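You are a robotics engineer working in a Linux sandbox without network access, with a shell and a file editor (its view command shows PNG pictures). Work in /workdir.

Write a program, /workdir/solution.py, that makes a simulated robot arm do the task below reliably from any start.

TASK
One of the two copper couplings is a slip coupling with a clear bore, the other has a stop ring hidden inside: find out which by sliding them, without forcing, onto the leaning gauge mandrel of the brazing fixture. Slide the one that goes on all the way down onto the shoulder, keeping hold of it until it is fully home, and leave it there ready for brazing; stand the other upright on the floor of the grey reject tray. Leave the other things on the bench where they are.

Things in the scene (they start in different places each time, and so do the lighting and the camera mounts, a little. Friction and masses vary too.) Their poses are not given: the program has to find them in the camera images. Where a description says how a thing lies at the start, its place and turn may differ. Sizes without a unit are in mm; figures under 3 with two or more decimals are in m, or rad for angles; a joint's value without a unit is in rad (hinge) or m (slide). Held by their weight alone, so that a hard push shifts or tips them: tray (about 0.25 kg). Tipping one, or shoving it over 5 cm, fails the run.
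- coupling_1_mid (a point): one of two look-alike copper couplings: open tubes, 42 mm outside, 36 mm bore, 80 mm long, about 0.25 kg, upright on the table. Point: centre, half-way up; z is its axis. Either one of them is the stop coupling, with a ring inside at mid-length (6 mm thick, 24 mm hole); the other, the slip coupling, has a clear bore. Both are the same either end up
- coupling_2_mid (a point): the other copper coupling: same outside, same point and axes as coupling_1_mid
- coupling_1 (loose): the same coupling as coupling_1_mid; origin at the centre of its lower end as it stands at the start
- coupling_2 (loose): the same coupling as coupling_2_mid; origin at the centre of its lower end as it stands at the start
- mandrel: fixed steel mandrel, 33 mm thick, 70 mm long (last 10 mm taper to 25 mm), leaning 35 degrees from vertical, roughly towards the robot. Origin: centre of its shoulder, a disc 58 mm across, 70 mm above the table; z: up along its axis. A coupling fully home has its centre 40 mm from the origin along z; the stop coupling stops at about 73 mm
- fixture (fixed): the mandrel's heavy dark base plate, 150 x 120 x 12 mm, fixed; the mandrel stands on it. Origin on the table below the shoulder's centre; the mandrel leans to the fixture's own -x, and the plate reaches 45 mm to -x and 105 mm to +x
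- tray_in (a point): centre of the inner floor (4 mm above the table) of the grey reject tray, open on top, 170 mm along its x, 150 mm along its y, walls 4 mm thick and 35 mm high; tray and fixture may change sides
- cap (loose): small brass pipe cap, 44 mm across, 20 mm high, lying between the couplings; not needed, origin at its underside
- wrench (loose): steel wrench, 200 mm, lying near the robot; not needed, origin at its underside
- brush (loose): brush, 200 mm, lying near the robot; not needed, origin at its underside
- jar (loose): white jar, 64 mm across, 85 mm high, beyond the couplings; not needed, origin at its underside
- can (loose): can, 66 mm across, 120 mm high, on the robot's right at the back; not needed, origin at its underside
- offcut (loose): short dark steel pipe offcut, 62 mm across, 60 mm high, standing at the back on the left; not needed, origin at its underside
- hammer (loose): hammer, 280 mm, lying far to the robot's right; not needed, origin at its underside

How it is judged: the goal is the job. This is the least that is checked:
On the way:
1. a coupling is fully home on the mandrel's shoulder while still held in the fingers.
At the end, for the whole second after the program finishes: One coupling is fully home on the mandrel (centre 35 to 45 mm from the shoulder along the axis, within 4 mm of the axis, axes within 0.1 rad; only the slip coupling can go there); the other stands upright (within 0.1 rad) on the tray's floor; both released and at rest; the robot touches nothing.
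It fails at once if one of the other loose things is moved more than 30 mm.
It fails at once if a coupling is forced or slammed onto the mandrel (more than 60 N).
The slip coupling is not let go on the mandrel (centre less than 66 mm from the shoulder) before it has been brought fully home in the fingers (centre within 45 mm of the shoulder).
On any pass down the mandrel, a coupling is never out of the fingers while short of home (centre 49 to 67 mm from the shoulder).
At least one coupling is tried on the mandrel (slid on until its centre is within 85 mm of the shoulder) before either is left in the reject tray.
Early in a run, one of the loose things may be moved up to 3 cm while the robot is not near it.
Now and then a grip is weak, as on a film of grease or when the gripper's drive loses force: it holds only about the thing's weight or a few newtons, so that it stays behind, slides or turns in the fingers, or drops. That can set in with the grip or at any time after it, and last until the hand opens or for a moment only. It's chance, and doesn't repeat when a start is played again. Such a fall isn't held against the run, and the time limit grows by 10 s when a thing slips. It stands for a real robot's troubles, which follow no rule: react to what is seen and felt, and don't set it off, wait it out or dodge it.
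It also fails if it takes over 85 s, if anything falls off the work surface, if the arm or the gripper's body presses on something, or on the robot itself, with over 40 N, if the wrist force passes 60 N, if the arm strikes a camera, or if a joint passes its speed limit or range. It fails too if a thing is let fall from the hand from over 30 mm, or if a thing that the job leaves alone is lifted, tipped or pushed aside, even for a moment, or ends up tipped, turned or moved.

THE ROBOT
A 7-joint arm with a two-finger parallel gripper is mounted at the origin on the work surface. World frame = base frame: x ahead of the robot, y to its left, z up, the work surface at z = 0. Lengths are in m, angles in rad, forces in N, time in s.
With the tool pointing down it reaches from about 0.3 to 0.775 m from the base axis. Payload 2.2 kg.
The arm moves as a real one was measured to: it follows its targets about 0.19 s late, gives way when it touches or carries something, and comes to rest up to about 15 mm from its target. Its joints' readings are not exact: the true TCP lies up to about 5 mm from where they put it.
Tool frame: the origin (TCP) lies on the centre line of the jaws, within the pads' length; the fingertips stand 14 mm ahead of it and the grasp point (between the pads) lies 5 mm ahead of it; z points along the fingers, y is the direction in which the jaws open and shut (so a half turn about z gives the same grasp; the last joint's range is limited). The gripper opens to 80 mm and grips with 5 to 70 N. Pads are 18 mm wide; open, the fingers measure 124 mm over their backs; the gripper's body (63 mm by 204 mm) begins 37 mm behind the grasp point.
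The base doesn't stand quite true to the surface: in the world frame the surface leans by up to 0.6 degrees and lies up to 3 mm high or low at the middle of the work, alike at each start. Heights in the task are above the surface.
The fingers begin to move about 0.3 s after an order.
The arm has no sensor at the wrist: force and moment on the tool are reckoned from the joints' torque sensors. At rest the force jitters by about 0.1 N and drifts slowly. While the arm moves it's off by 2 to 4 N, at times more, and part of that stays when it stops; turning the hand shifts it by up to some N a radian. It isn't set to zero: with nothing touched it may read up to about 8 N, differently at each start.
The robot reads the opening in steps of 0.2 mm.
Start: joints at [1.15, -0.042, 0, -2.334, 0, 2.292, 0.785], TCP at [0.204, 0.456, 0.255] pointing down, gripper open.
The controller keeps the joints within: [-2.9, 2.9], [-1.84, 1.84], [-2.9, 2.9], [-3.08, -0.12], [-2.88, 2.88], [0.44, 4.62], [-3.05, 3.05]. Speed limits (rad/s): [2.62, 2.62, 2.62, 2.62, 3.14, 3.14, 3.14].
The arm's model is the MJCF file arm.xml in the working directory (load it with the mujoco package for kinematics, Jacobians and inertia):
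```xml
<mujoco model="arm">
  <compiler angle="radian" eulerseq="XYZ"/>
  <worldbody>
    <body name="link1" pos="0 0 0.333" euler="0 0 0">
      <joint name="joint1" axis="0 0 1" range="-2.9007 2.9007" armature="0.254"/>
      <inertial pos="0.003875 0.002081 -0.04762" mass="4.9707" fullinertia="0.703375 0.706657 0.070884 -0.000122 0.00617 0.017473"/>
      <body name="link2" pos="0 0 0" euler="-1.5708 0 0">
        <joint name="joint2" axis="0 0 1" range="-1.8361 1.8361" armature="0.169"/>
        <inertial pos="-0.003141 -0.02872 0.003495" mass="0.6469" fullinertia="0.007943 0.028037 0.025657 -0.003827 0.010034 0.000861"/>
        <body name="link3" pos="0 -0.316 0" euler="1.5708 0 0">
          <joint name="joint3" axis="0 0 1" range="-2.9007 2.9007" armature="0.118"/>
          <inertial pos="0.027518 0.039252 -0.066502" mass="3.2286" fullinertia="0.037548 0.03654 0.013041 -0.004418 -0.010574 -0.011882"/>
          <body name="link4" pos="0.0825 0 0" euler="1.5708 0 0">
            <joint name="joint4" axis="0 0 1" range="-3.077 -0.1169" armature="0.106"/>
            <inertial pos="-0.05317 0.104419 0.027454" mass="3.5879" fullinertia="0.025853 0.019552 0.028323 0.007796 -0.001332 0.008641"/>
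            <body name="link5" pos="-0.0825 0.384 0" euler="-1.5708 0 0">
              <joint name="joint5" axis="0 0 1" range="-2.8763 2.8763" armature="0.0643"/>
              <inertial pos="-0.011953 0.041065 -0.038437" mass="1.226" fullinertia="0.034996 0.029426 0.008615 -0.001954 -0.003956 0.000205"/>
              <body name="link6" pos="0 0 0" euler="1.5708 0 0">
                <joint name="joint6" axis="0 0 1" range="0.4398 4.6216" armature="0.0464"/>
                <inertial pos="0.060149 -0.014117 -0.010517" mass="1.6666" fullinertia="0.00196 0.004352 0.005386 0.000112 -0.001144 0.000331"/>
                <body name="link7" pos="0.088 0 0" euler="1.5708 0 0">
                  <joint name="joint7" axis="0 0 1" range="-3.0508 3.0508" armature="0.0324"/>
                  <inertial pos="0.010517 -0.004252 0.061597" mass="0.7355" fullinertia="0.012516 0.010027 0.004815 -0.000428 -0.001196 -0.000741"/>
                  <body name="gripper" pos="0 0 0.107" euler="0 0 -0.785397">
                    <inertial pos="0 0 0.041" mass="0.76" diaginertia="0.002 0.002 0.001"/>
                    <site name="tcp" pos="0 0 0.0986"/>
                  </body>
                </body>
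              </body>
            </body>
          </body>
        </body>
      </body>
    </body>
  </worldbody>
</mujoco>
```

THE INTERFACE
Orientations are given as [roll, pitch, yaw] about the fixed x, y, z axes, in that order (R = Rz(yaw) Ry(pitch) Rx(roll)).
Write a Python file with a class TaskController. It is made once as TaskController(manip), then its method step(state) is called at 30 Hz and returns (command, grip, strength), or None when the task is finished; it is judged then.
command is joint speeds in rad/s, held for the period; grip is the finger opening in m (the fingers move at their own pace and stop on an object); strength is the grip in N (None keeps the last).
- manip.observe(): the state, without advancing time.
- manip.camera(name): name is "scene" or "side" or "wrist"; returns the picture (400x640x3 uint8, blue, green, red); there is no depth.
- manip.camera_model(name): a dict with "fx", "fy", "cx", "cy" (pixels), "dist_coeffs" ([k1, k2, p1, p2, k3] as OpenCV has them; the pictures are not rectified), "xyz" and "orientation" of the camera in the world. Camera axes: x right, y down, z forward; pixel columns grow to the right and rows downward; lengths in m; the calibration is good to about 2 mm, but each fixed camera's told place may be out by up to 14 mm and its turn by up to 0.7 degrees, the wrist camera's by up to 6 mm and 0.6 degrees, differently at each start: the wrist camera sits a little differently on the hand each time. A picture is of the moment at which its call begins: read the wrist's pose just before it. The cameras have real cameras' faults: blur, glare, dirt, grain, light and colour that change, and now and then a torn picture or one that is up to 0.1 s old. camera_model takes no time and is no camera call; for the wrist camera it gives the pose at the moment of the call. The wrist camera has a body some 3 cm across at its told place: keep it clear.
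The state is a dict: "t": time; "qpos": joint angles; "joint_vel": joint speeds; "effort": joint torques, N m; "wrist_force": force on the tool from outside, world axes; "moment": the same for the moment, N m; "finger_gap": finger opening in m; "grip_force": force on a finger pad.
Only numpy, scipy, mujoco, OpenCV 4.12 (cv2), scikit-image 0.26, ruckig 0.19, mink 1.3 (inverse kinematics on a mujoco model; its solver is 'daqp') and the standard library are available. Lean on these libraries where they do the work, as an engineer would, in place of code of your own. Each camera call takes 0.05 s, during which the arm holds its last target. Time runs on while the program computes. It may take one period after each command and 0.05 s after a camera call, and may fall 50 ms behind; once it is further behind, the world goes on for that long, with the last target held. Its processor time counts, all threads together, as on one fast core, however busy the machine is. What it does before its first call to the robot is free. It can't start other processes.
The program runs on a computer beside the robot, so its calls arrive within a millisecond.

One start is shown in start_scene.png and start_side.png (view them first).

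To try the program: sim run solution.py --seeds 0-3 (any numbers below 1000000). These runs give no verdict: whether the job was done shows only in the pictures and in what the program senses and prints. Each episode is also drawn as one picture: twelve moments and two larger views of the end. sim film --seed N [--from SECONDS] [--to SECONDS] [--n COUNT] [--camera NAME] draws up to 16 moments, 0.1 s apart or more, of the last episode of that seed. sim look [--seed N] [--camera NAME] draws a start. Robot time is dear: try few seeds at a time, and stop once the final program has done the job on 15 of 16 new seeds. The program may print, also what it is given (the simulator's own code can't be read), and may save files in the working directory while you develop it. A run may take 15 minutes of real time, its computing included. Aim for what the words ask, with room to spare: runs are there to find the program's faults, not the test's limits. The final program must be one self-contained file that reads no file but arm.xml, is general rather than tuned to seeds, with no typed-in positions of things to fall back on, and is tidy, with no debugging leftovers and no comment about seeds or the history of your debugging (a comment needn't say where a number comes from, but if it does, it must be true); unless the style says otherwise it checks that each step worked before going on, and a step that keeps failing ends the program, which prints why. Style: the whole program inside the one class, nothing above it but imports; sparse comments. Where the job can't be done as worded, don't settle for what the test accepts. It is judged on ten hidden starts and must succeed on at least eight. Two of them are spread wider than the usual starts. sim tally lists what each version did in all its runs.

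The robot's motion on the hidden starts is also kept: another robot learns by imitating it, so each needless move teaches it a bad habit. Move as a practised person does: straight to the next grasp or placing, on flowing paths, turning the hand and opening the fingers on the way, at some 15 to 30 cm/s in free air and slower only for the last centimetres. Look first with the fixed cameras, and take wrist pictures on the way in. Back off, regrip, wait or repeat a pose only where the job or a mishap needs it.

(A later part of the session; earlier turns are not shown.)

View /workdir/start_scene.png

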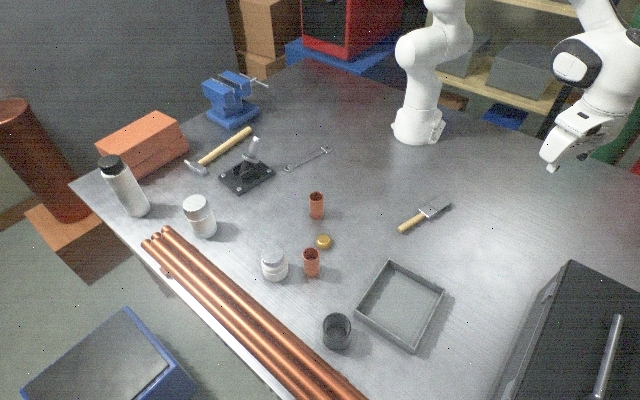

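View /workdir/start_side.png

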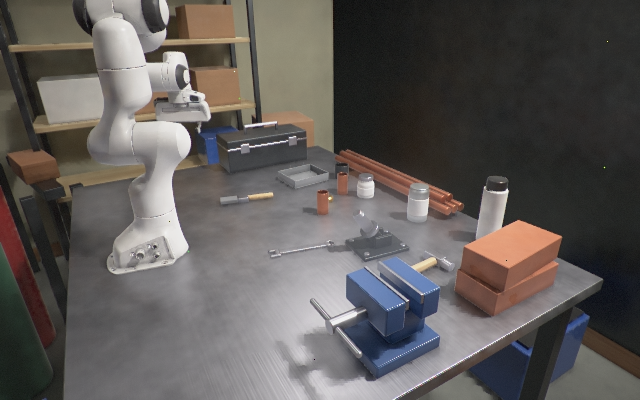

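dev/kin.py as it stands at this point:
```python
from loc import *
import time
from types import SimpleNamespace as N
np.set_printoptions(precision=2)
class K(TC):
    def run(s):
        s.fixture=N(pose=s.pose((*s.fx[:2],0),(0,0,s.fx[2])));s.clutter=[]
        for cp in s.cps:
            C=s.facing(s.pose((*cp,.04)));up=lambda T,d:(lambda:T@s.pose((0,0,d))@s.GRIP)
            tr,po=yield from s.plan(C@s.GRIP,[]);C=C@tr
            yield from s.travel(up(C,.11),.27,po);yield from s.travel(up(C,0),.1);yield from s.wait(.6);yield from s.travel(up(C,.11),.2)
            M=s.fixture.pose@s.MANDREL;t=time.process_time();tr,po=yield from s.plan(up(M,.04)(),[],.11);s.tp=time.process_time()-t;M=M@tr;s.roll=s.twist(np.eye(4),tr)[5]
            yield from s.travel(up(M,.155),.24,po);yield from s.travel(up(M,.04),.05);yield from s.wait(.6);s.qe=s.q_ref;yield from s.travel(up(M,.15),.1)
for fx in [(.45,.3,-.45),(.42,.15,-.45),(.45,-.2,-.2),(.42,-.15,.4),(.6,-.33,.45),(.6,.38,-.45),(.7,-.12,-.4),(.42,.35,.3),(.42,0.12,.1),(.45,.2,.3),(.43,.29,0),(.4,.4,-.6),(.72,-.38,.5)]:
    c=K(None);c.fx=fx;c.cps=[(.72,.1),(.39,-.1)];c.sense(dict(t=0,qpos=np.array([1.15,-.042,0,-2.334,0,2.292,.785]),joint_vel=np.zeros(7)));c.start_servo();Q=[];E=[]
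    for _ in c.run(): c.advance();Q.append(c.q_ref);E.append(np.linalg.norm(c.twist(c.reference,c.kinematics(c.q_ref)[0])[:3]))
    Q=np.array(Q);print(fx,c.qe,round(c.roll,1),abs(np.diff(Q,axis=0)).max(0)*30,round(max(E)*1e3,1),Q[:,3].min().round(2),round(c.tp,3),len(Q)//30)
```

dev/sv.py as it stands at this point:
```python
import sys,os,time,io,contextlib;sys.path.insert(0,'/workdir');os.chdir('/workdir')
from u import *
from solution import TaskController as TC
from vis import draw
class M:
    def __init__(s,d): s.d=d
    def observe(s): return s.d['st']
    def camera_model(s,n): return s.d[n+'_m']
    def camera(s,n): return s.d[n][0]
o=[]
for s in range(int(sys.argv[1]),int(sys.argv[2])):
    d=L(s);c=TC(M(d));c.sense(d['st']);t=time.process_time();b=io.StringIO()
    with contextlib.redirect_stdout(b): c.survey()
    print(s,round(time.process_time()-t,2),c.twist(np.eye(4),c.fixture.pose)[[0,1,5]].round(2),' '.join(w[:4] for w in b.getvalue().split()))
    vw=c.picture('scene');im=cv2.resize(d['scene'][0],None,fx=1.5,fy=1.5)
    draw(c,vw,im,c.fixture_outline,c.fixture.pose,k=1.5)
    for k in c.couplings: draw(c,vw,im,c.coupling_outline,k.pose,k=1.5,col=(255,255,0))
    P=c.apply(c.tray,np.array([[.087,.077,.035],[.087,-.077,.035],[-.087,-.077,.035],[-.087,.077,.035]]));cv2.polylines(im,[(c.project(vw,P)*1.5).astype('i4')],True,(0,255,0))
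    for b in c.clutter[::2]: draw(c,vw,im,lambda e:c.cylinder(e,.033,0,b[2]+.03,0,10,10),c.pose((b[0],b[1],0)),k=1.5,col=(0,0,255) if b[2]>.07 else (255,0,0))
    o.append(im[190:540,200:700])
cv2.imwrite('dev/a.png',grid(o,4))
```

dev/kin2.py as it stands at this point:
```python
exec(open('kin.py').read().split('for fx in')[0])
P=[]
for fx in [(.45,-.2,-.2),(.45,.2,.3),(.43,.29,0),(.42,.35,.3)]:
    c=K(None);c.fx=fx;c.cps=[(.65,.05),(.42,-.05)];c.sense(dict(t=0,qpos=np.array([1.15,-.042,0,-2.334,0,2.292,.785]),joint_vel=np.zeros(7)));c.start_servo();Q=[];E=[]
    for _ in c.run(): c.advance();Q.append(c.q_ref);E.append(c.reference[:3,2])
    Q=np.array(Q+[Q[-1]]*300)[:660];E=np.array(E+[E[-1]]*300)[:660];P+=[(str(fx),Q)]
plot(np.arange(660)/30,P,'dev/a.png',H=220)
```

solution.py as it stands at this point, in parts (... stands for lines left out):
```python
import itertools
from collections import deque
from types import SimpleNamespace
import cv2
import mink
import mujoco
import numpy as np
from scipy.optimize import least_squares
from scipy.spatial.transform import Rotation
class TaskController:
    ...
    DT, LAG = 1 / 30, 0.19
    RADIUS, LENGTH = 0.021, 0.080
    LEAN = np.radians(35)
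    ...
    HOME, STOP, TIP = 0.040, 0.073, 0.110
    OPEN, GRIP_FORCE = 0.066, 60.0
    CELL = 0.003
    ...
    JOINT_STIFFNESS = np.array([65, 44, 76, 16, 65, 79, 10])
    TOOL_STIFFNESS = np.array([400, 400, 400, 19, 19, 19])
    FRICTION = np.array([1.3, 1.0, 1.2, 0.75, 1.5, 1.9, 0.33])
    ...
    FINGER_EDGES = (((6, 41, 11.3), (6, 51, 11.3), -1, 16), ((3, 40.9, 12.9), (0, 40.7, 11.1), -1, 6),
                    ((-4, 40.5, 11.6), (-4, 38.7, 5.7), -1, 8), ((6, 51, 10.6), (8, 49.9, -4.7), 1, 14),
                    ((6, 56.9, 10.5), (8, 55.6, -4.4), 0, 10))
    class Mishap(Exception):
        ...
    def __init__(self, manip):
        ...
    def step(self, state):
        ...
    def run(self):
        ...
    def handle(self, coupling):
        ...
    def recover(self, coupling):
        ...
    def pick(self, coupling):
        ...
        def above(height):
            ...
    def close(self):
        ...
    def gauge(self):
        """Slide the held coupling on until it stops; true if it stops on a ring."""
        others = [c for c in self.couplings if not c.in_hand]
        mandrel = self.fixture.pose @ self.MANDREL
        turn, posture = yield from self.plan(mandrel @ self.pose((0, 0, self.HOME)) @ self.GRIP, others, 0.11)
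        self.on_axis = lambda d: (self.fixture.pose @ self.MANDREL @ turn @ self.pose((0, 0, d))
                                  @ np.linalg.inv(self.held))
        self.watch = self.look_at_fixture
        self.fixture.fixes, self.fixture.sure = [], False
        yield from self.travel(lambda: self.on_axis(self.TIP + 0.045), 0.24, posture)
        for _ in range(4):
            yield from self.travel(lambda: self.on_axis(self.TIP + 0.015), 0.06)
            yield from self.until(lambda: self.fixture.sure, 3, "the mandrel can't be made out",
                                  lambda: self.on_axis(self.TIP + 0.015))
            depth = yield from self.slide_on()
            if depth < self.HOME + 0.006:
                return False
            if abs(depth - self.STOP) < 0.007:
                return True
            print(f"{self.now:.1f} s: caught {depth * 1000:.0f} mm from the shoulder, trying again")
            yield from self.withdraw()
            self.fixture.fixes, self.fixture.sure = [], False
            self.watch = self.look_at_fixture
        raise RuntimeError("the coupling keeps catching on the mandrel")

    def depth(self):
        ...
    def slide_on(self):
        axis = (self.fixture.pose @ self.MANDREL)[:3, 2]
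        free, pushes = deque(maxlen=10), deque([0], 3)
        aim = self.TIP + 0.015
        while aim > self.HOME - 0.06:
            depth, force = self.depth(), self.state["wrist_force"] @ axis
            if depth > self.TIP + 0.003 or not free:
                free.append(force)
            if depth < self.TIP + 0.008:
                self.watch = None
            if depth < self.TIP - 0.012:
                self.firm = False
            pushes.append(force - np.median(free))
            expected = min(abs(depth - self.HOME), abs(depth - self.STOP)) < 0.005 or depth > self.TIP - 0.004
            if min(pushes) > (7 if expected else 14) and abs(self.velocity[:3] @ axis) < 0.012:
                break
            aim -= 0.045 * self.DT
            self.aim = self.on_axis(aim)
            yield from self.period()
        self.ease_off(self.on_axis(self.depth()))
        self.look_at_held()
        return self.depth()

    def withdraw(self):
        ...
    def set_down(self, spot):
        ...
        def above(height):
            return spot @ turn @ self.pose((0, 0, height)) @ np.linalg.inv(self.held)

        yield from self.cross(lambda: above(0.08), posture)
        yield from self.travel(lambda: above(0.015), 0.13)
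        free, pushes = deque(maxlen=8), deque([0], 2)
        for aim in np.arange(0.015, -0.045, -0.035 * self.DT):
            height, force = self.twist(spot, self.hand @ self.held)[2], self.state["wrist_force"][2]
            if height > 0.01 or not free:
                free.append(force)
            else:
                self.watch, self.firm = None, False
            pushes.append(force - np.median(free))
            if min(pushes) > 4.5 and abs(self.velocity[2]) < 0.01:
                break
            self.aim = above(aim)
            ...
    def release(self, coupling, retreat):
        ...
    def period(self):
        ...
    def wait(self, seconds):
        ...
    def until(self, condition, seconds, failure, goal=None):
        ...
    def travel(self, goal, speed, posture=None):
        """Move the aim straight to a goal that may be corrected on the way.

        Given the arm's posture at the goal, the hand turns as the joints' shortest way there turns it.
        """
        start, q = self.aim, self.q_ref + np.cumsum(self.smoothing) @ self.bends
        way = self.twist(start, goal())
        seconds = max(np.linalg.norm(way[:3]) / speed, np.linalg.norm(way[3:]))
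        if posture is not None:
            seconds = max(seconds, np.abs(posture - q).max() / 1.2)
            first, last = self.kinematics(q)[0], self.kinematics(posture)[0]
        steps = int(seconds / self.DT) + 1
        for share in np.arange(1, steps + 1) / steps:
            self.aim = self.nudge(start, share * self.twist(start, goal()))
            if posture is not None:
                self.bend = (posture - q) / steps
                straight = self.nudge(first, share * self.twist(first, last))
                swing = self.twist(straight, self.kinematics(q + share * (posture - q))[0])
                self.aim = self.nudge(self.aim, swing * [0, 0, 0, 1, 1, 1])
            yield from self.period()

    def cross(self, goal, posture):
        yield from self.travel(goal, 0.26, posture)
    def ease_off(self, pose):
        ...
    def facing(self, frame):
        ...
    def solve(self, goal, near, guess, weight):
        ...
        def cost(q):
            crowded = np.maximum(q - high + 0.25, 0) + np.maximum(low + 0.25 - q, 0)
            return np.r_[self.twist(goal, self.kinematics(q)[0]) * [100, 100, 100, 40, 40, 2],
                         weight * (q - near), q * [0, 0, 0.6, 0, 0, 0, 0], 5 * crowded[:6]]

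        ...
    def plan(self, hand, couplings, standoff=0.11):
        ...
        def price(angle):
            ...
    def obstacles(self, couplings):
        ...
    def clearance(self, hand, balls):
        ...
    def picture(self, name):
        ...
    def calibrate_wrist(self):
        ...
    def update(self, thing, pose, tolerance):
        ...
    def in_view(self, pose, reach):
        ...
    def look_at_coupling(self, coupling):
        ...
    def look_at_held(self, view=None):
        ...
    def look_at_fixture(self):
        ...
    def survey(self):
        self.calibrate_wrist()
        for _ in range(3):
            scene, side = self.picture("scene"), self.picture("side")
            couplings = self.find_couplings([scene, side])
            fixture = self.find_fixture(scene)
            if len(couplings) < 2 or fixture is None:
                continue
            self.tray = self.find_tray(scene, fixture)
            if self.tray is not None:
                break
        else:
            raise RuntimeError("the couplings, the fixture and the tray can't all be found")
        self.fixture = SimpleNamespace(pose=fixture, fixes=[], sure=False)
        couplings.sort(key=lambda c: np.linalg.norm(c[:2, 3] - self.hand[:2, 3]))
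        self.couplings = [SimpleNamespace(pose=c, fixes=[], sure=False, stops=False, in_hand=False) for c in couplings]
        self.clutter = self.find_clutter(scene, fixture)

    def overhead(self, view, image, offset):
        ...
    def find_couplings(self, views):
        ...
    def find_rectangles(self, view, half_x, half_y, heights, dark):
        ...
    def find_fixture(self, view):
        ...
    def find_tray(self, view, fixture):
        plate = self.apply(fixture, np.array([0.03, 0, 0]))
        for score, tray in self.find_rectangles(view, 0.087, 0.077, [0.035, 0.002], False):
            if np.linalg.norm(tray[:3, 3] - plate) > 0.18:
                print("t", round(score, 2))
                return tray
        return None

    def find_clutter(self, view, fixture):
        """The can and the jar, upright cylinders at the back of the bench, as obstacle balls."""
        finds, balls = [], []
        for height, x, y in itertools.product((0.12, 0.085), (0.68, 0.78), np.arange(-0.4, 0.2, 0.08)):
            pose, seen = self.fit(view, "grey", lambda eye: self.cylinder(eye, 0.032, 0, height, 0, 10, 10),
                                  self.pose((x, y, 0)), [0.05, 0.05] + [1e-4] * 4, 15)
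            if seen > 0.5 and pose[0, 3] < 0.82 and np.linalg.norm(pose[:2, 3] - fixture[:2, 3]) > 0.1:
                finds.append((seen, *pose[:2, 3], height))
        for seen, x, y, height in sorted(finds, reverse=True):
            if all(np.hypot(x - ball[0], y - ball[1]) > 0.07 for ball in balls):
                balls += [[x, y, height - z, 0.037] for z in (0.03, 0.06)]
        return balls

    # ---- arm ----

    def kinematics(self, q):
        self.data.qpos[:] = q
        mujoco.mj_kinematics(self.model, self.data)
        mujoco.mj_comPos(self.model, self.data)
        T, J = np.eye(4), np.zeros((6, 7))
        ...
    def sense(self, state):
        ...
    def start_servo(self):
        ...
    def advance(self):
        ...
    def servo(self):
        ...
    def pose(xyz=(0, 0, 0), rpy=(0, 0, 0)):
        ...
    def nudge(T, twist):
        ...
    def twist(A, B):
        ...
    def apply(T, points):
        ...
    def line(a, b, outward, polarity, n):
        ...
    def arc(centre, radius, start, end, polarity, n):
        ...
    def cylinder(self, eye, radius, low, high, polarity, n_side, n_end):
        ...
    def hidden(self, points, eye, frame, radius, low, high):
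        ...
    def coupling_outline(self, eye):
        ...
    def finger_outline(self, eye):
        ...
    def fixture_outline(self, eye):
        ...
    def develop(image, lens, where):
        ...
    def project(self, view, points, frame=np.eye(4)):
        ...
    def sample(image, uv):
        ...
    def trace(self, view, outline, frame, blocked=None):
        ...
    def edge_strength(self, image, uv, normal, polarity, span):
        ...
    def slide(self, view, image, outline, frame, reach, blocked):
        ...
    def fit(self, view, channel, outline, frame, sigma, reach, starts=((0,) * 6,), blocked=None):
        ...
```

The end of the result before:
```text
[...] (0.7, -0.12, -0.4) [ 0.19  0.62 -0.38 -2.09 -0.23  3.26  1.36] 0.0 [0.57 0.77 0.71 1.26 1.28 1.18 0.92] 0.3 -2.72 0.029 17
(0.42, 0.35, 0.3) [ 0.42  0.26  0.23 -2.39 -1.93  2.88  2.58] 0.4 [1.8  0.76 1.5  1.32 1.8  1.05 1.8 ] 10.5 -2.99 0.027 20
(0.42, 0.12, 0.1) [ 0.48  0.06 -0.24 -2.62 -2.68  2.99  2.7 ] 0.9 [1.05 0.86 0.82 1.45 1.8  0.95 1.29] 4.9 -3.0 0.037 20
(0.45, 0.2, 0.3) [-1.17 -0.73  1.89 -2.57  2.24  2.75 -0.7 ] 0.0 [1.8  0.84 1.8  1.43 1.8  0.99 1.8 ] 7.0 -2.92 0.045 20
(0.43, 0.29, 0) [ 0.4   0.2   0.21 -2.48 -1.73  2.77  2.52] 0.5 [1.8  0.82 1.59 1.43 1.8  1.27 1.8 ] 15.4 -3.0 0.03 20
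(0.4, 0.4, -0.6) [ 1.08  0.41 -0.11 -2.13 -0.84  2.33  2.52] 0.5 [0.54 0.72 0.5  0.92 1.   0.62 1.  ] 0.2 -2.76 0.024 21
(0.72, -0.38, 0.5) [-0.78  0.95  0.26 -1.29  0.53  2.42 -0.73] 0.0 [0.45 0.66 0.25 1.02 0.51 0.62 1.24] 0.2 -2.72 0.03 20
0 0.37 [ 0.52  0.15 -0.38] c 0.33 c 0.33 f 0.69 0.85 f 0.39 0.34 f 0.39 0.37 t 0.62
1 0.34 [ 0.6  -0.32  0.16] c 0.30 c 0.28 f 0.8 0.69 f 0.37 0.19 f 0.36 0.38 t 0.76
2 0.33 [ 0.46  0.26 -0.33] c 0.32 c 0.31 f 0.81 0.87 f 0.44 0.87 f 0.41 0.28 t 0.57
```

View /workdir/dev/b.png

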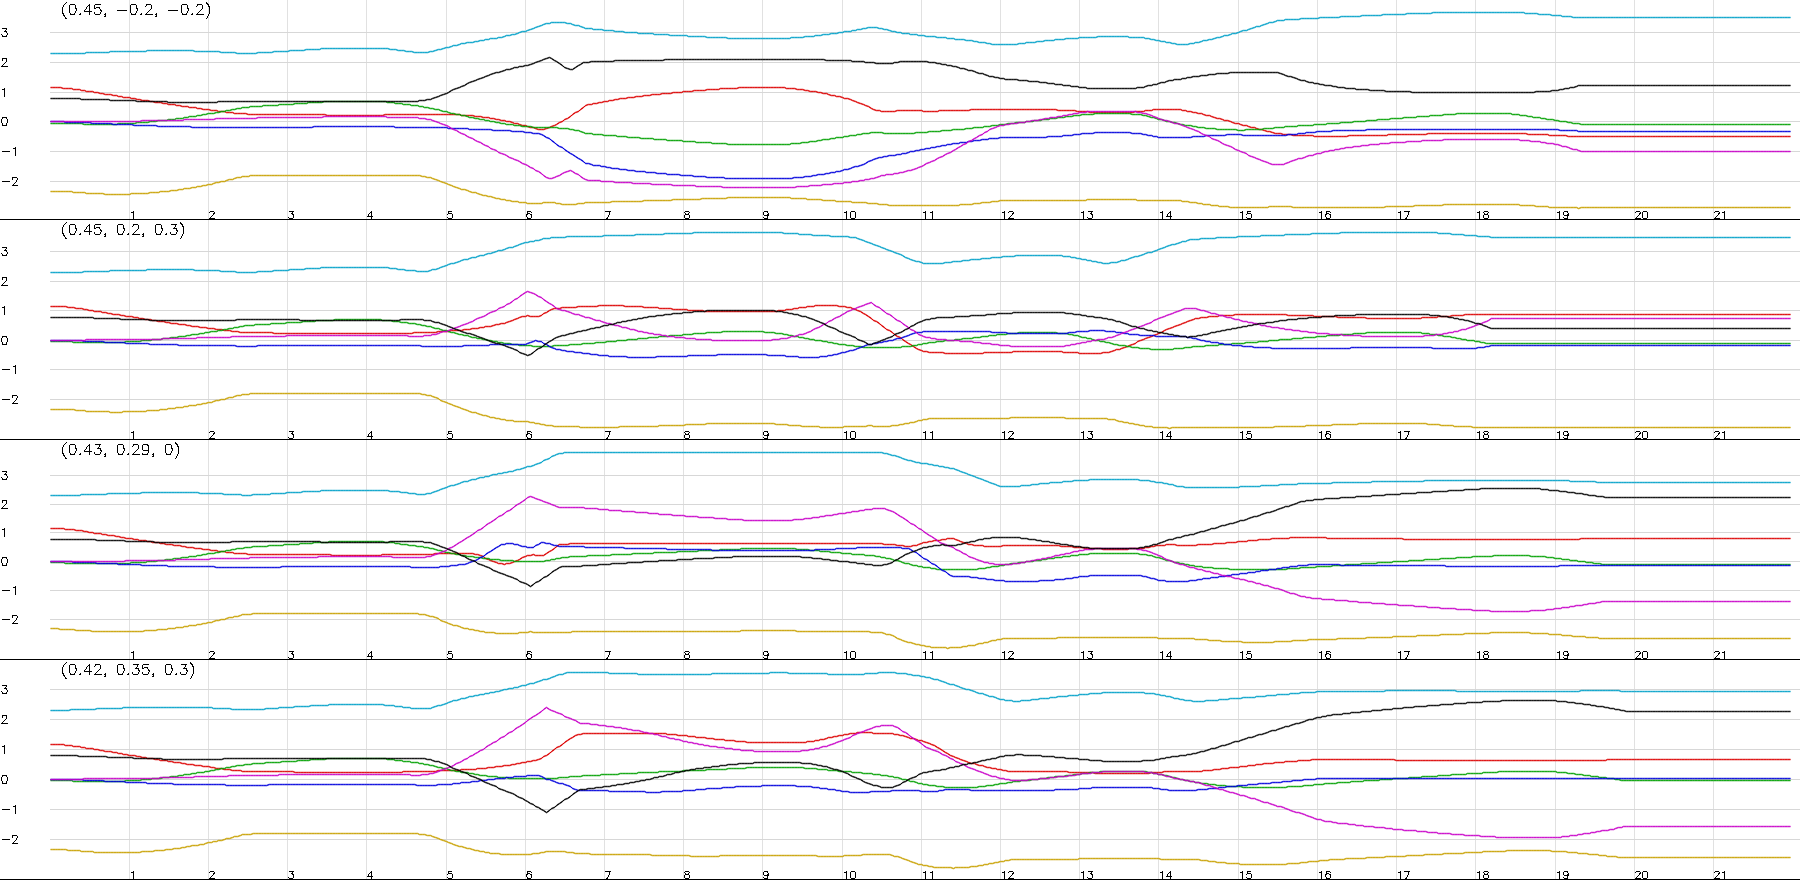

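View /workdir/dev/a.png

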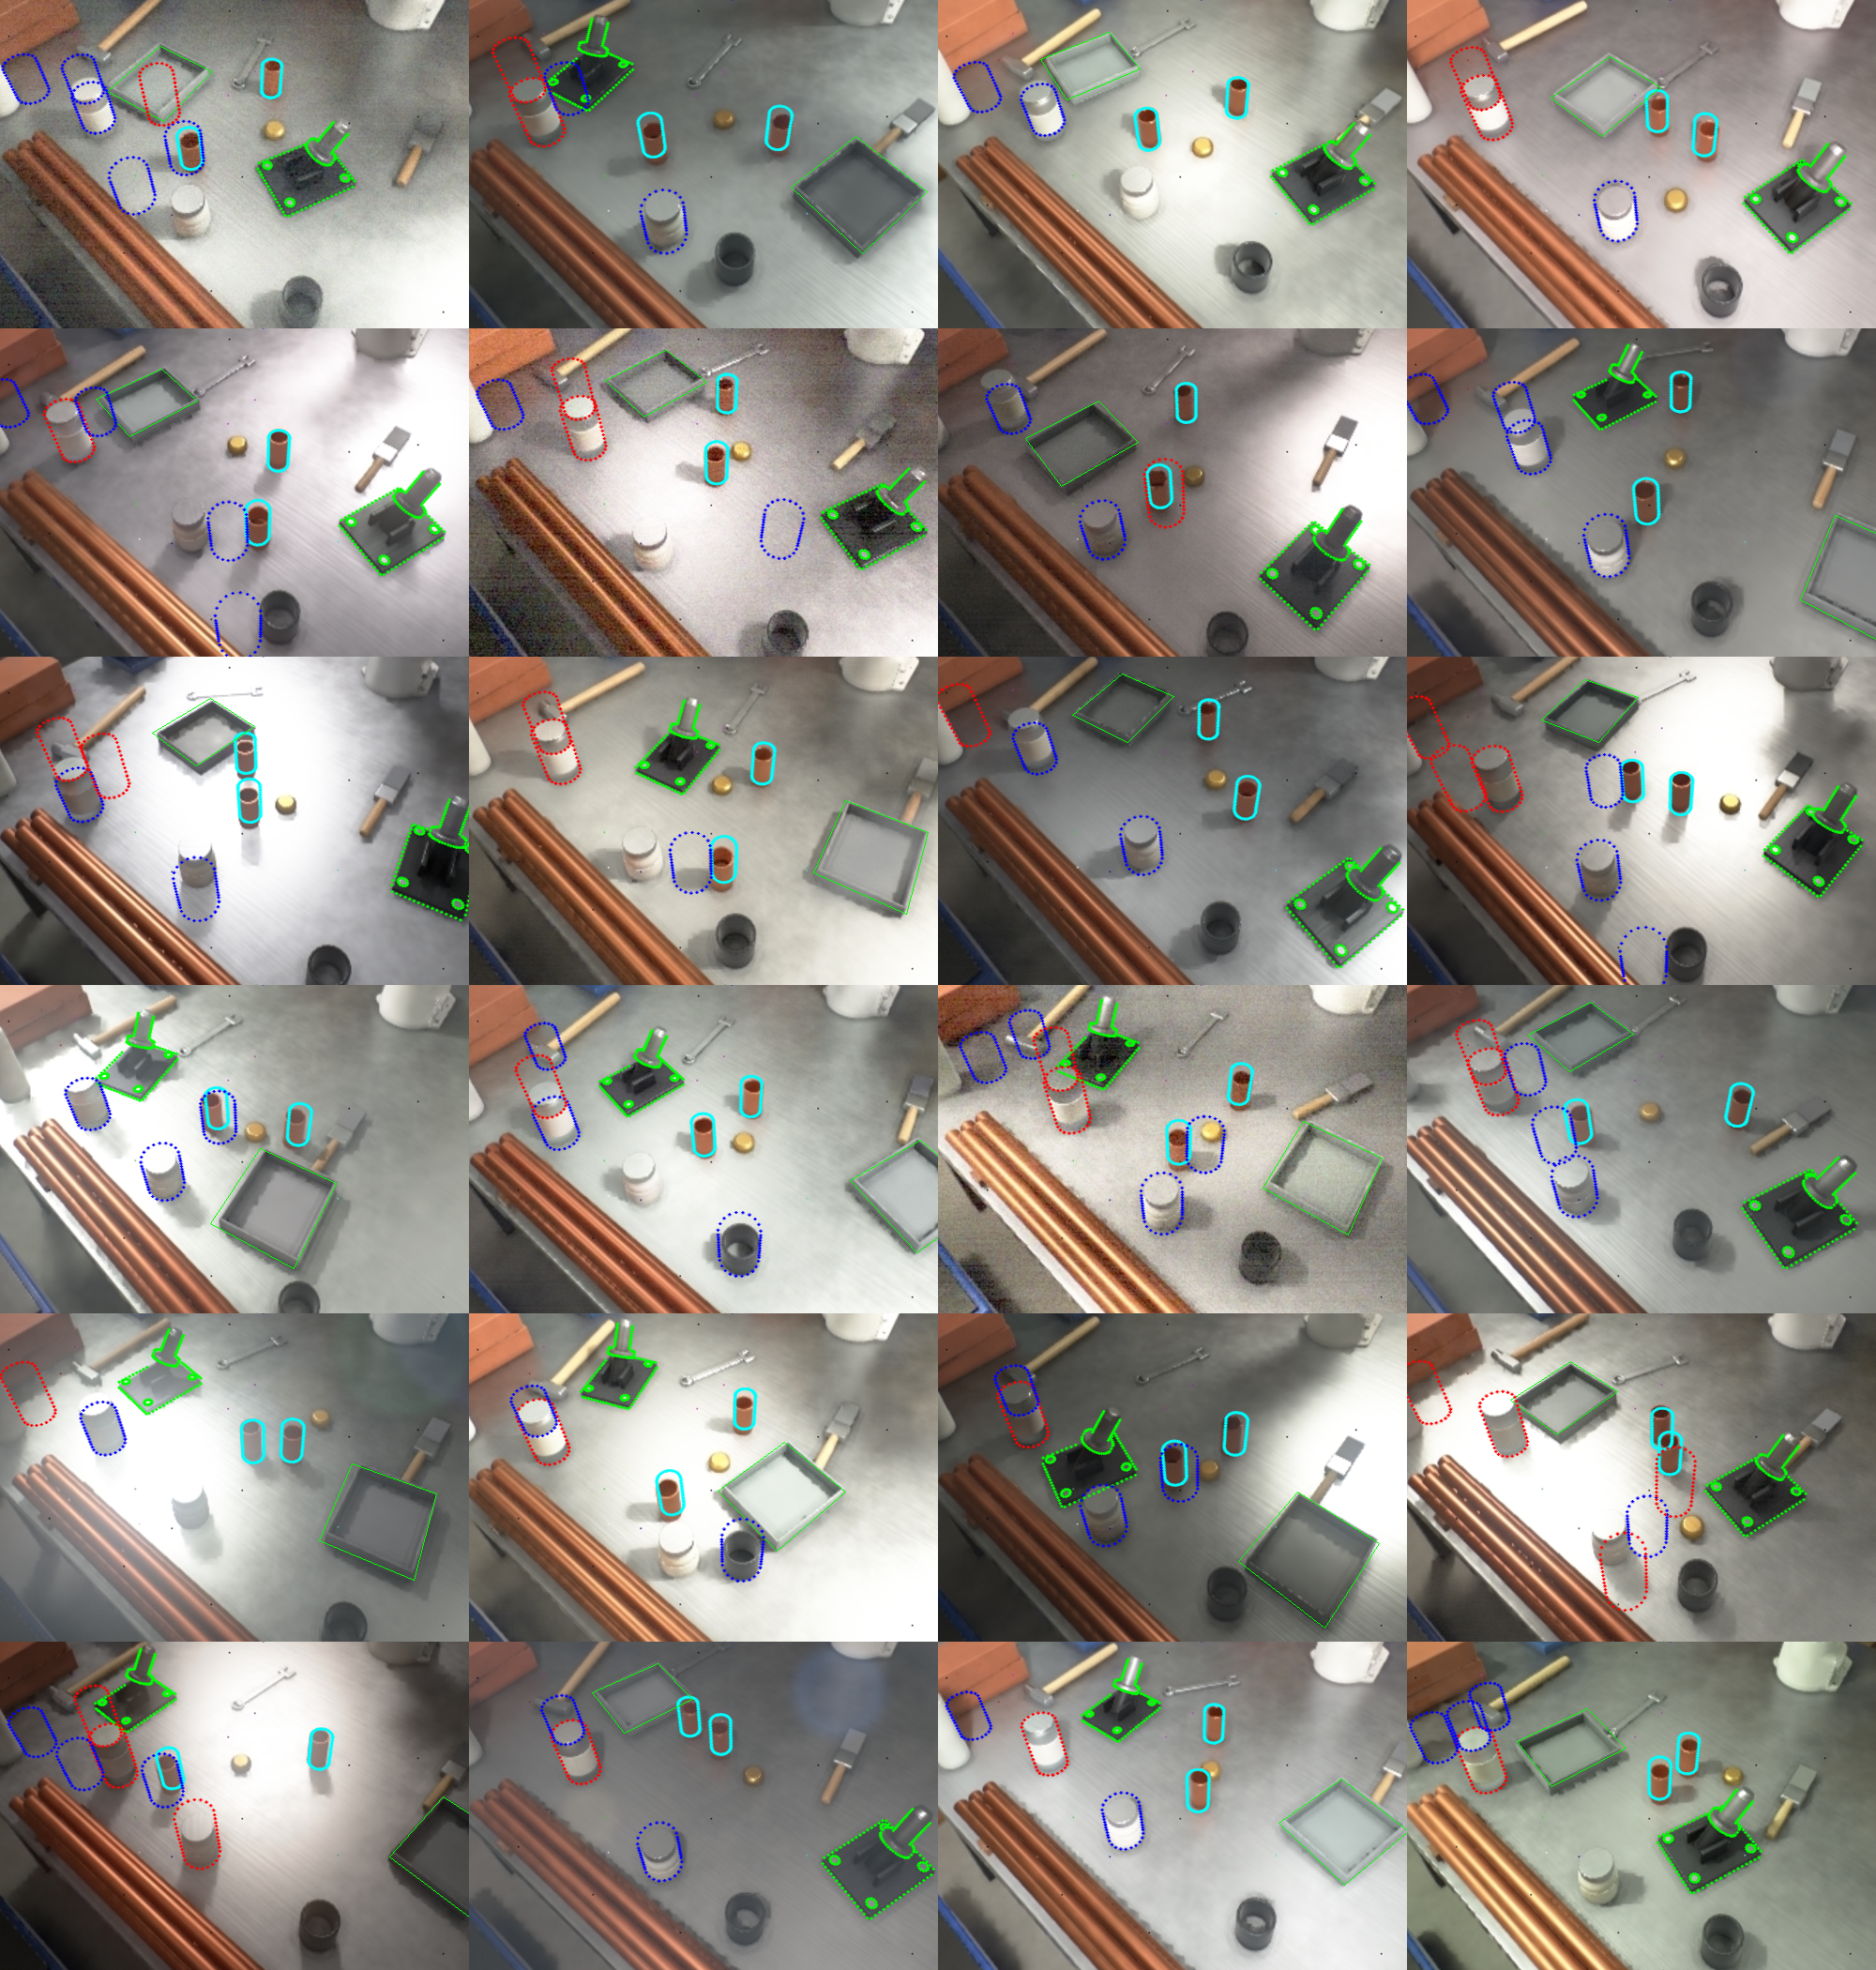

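```bash
cd /workdir; python - <<'E'
t=open('solution.py').read()
def sub(a,b,new):
    global t
    i=t.index(a);j=t.index(b,i);t=t[:i]+new+t[j:]
sub("                straight = self.nudge(first","            yield from self.period()",'''                straight = self.nudge(first, share * self.twist(first, last))
                swung = self.kinematics(q + share * (posture - q))[0]
                swung[2, 3] = max(swung[2, 3], straight[2, 3])
                if max(first[2, 2], last[2, 2]) < -0.99:
                    swung[:3, 3] = straight[:3, 3]
                self.aim = self.aim @ np.linalg.inv(straight) @ swung
''')
t=t.replace("q - high + 0.25, 0) + np.maximum(low + 0.25 - q","q - high + 0.15, 0) + np.maximum(low + 0.15 - q")
t=t.replace("self.TIP + 0.045), 0.24","self.TIP + 0.04), 0.24")
sub("    def find_clutter","    # ---- arm",'''    def find_can(self, view):
        """The can, the one loose thing tall enough to meet the hand's body, as obstacle balls."""
        fits = [self.fit(view, "grey", lambda eye: self.cylinder(eye, 0.033, 0, 0.12, 0, 12, 10),
                         self.pose((x, y, 0)), [0.05, 0.05] + [1e-4] * 4, 12)
                for x, y in itertools.product((0.69, 0.77), np.arange(-0.41, -0.15, 0.06))]
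        pose, seen = max(fits, key=lambda f: f[1] * (f[0][0, 3] < 0.82))
        return [[*pose[:2, 3], z, 0.04] for z in (0.06, 0.095)] if seen > 0.5 else []

''')
t=t.replace("self.find_clutter(scene, fixture)","self.find_can(scene)")
open('solution.py','w').write(t)
E
cd dev; sed -i 's/up(M,.155)/up(M,.15)/' kin.py; sed -i 's/c.clutter\[::2\]/c.clutter[1:]/' sv.py; OMP_NUM_THREADS=1 python kin.py;sed -i 's/E.append(c.reference\[:3,2\])/E.append(c.reference[:3,3])/;s/P+=\[(str(fx),Q)/P+=[(str(fx),Q),("p",E)/;s/H=220/H=160/' kin2.py;OMP_NUM_THREADS=1 python kin2.py; mv a.png b.png
```

View /workdir/dev/b.png

```text
(0.45, 0.3, -0.45) [ 0.75  0.28 -0.02 -2.34 -1.18  2.54  2.6 ] 0.4 [0.43 0.68 0.37 0.92 0.75 0.62 0.97] 0.1 -2.72 0.02 20
(0.42, 0.15, -0.45) [-1.13 -0.65  2.01 -2.77  0.88  3.18  1.35] 0.0 [1.8  1.51 1.8  1.22 1.8  1.56 1.8 ] 12.4 -2.87 0.029 20
(0.45, -0.2, -0.2) [-0.22  0.17 -0.12 -2.48  2.42  2.99 -1.74] 0.0 [1.33 0.7  1.8  0.98 1.4  0.7  1.19] 1.2 -2.93 0.042 20
(0.42, -0.15, 0.4) [ 1.17 -0.64 -2.08 -2.72 -1.23  3.2   0.58] 0.0 [1.8  1.8  1.8  0.94 1.8  1.66 1.8 ] 11.0 -2.88 0.034 20
(0.6, -0.33, 0.45) [-0.81  0.58  0.23 -1.91  0.89  2.6  -1.06] 0.0 [0.43 0.65 0.21 0.92 0.59 0.62 1.26] 0.1 -2.72 0.022 20
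(0.6, 0.38, -0.45) [ 0.88  0.65 -0.23 -1.79 -0.79  2.53  2.59] 0.0 [0.43 0.7  0.46 0.92 0.92 0.62 1.11] 0.2 -2.72 0.025 20
(0.7, -0.12, -0.4) [ 0.2   0.62 -0.38 -2.09 -0.12  3.26  1.26] 0.0 [0.56 0.73 0.63 1.   1.1  1.13 0.79] 0.2 -2.72 0.03 17
(0.42, 0.35, 0.3) [ 0.19  0.28  0.46 -2.4  -1.93  2.83  2.54] 0.4 [1.8  0.67 1.41 0.92 1.8  0.88 1.8 ] 13.4 -2.72 0.029 20
(0.42, 0.12, 0.1) [ 2.56 -0.49 -2.05 -2.88  0.79  3.98  0.22] 0.0 [1.8  0.75 1.8  1.16 1.8  1.33 1.7 ] 10.3 -3.0 0.032 19
(0.45, 0.2, 0.3) [ 0.48  0.26  0.05 -2.81  0.28  3.69  0.73] 0.0 [1.08 0.66 1.39 1.12 0.76 0.9  0.52] 0.7 -3.0 0.039 18
(0.43, 0.29, 0) [ 0.55  0.47  0.45 -2.4   1.42  3.82  0.17] 0.0 [1.8  0.67 1.8  0.98 1.8  1.25 1.8 ] 12.5 -2.72 0.027 20
(0.4, 0.4, -0.6) [ 1.08  0.41 -0.1  -2.13 -0.84  2.33  2.53] 0.5 [0.45 0.7  0.46 0.92 0.92 0.62 0.79] 0.2 -2.72 0.024 21
(0.72, -0.38, 0.5) [-0.8   0.96  0.29 -1.29  0.5   2.42 -0.72] 0.0 [0.43 0.66 0.22 0.92 0.46 0.62 1.05] 0.2 -2.72 0.029 20
```

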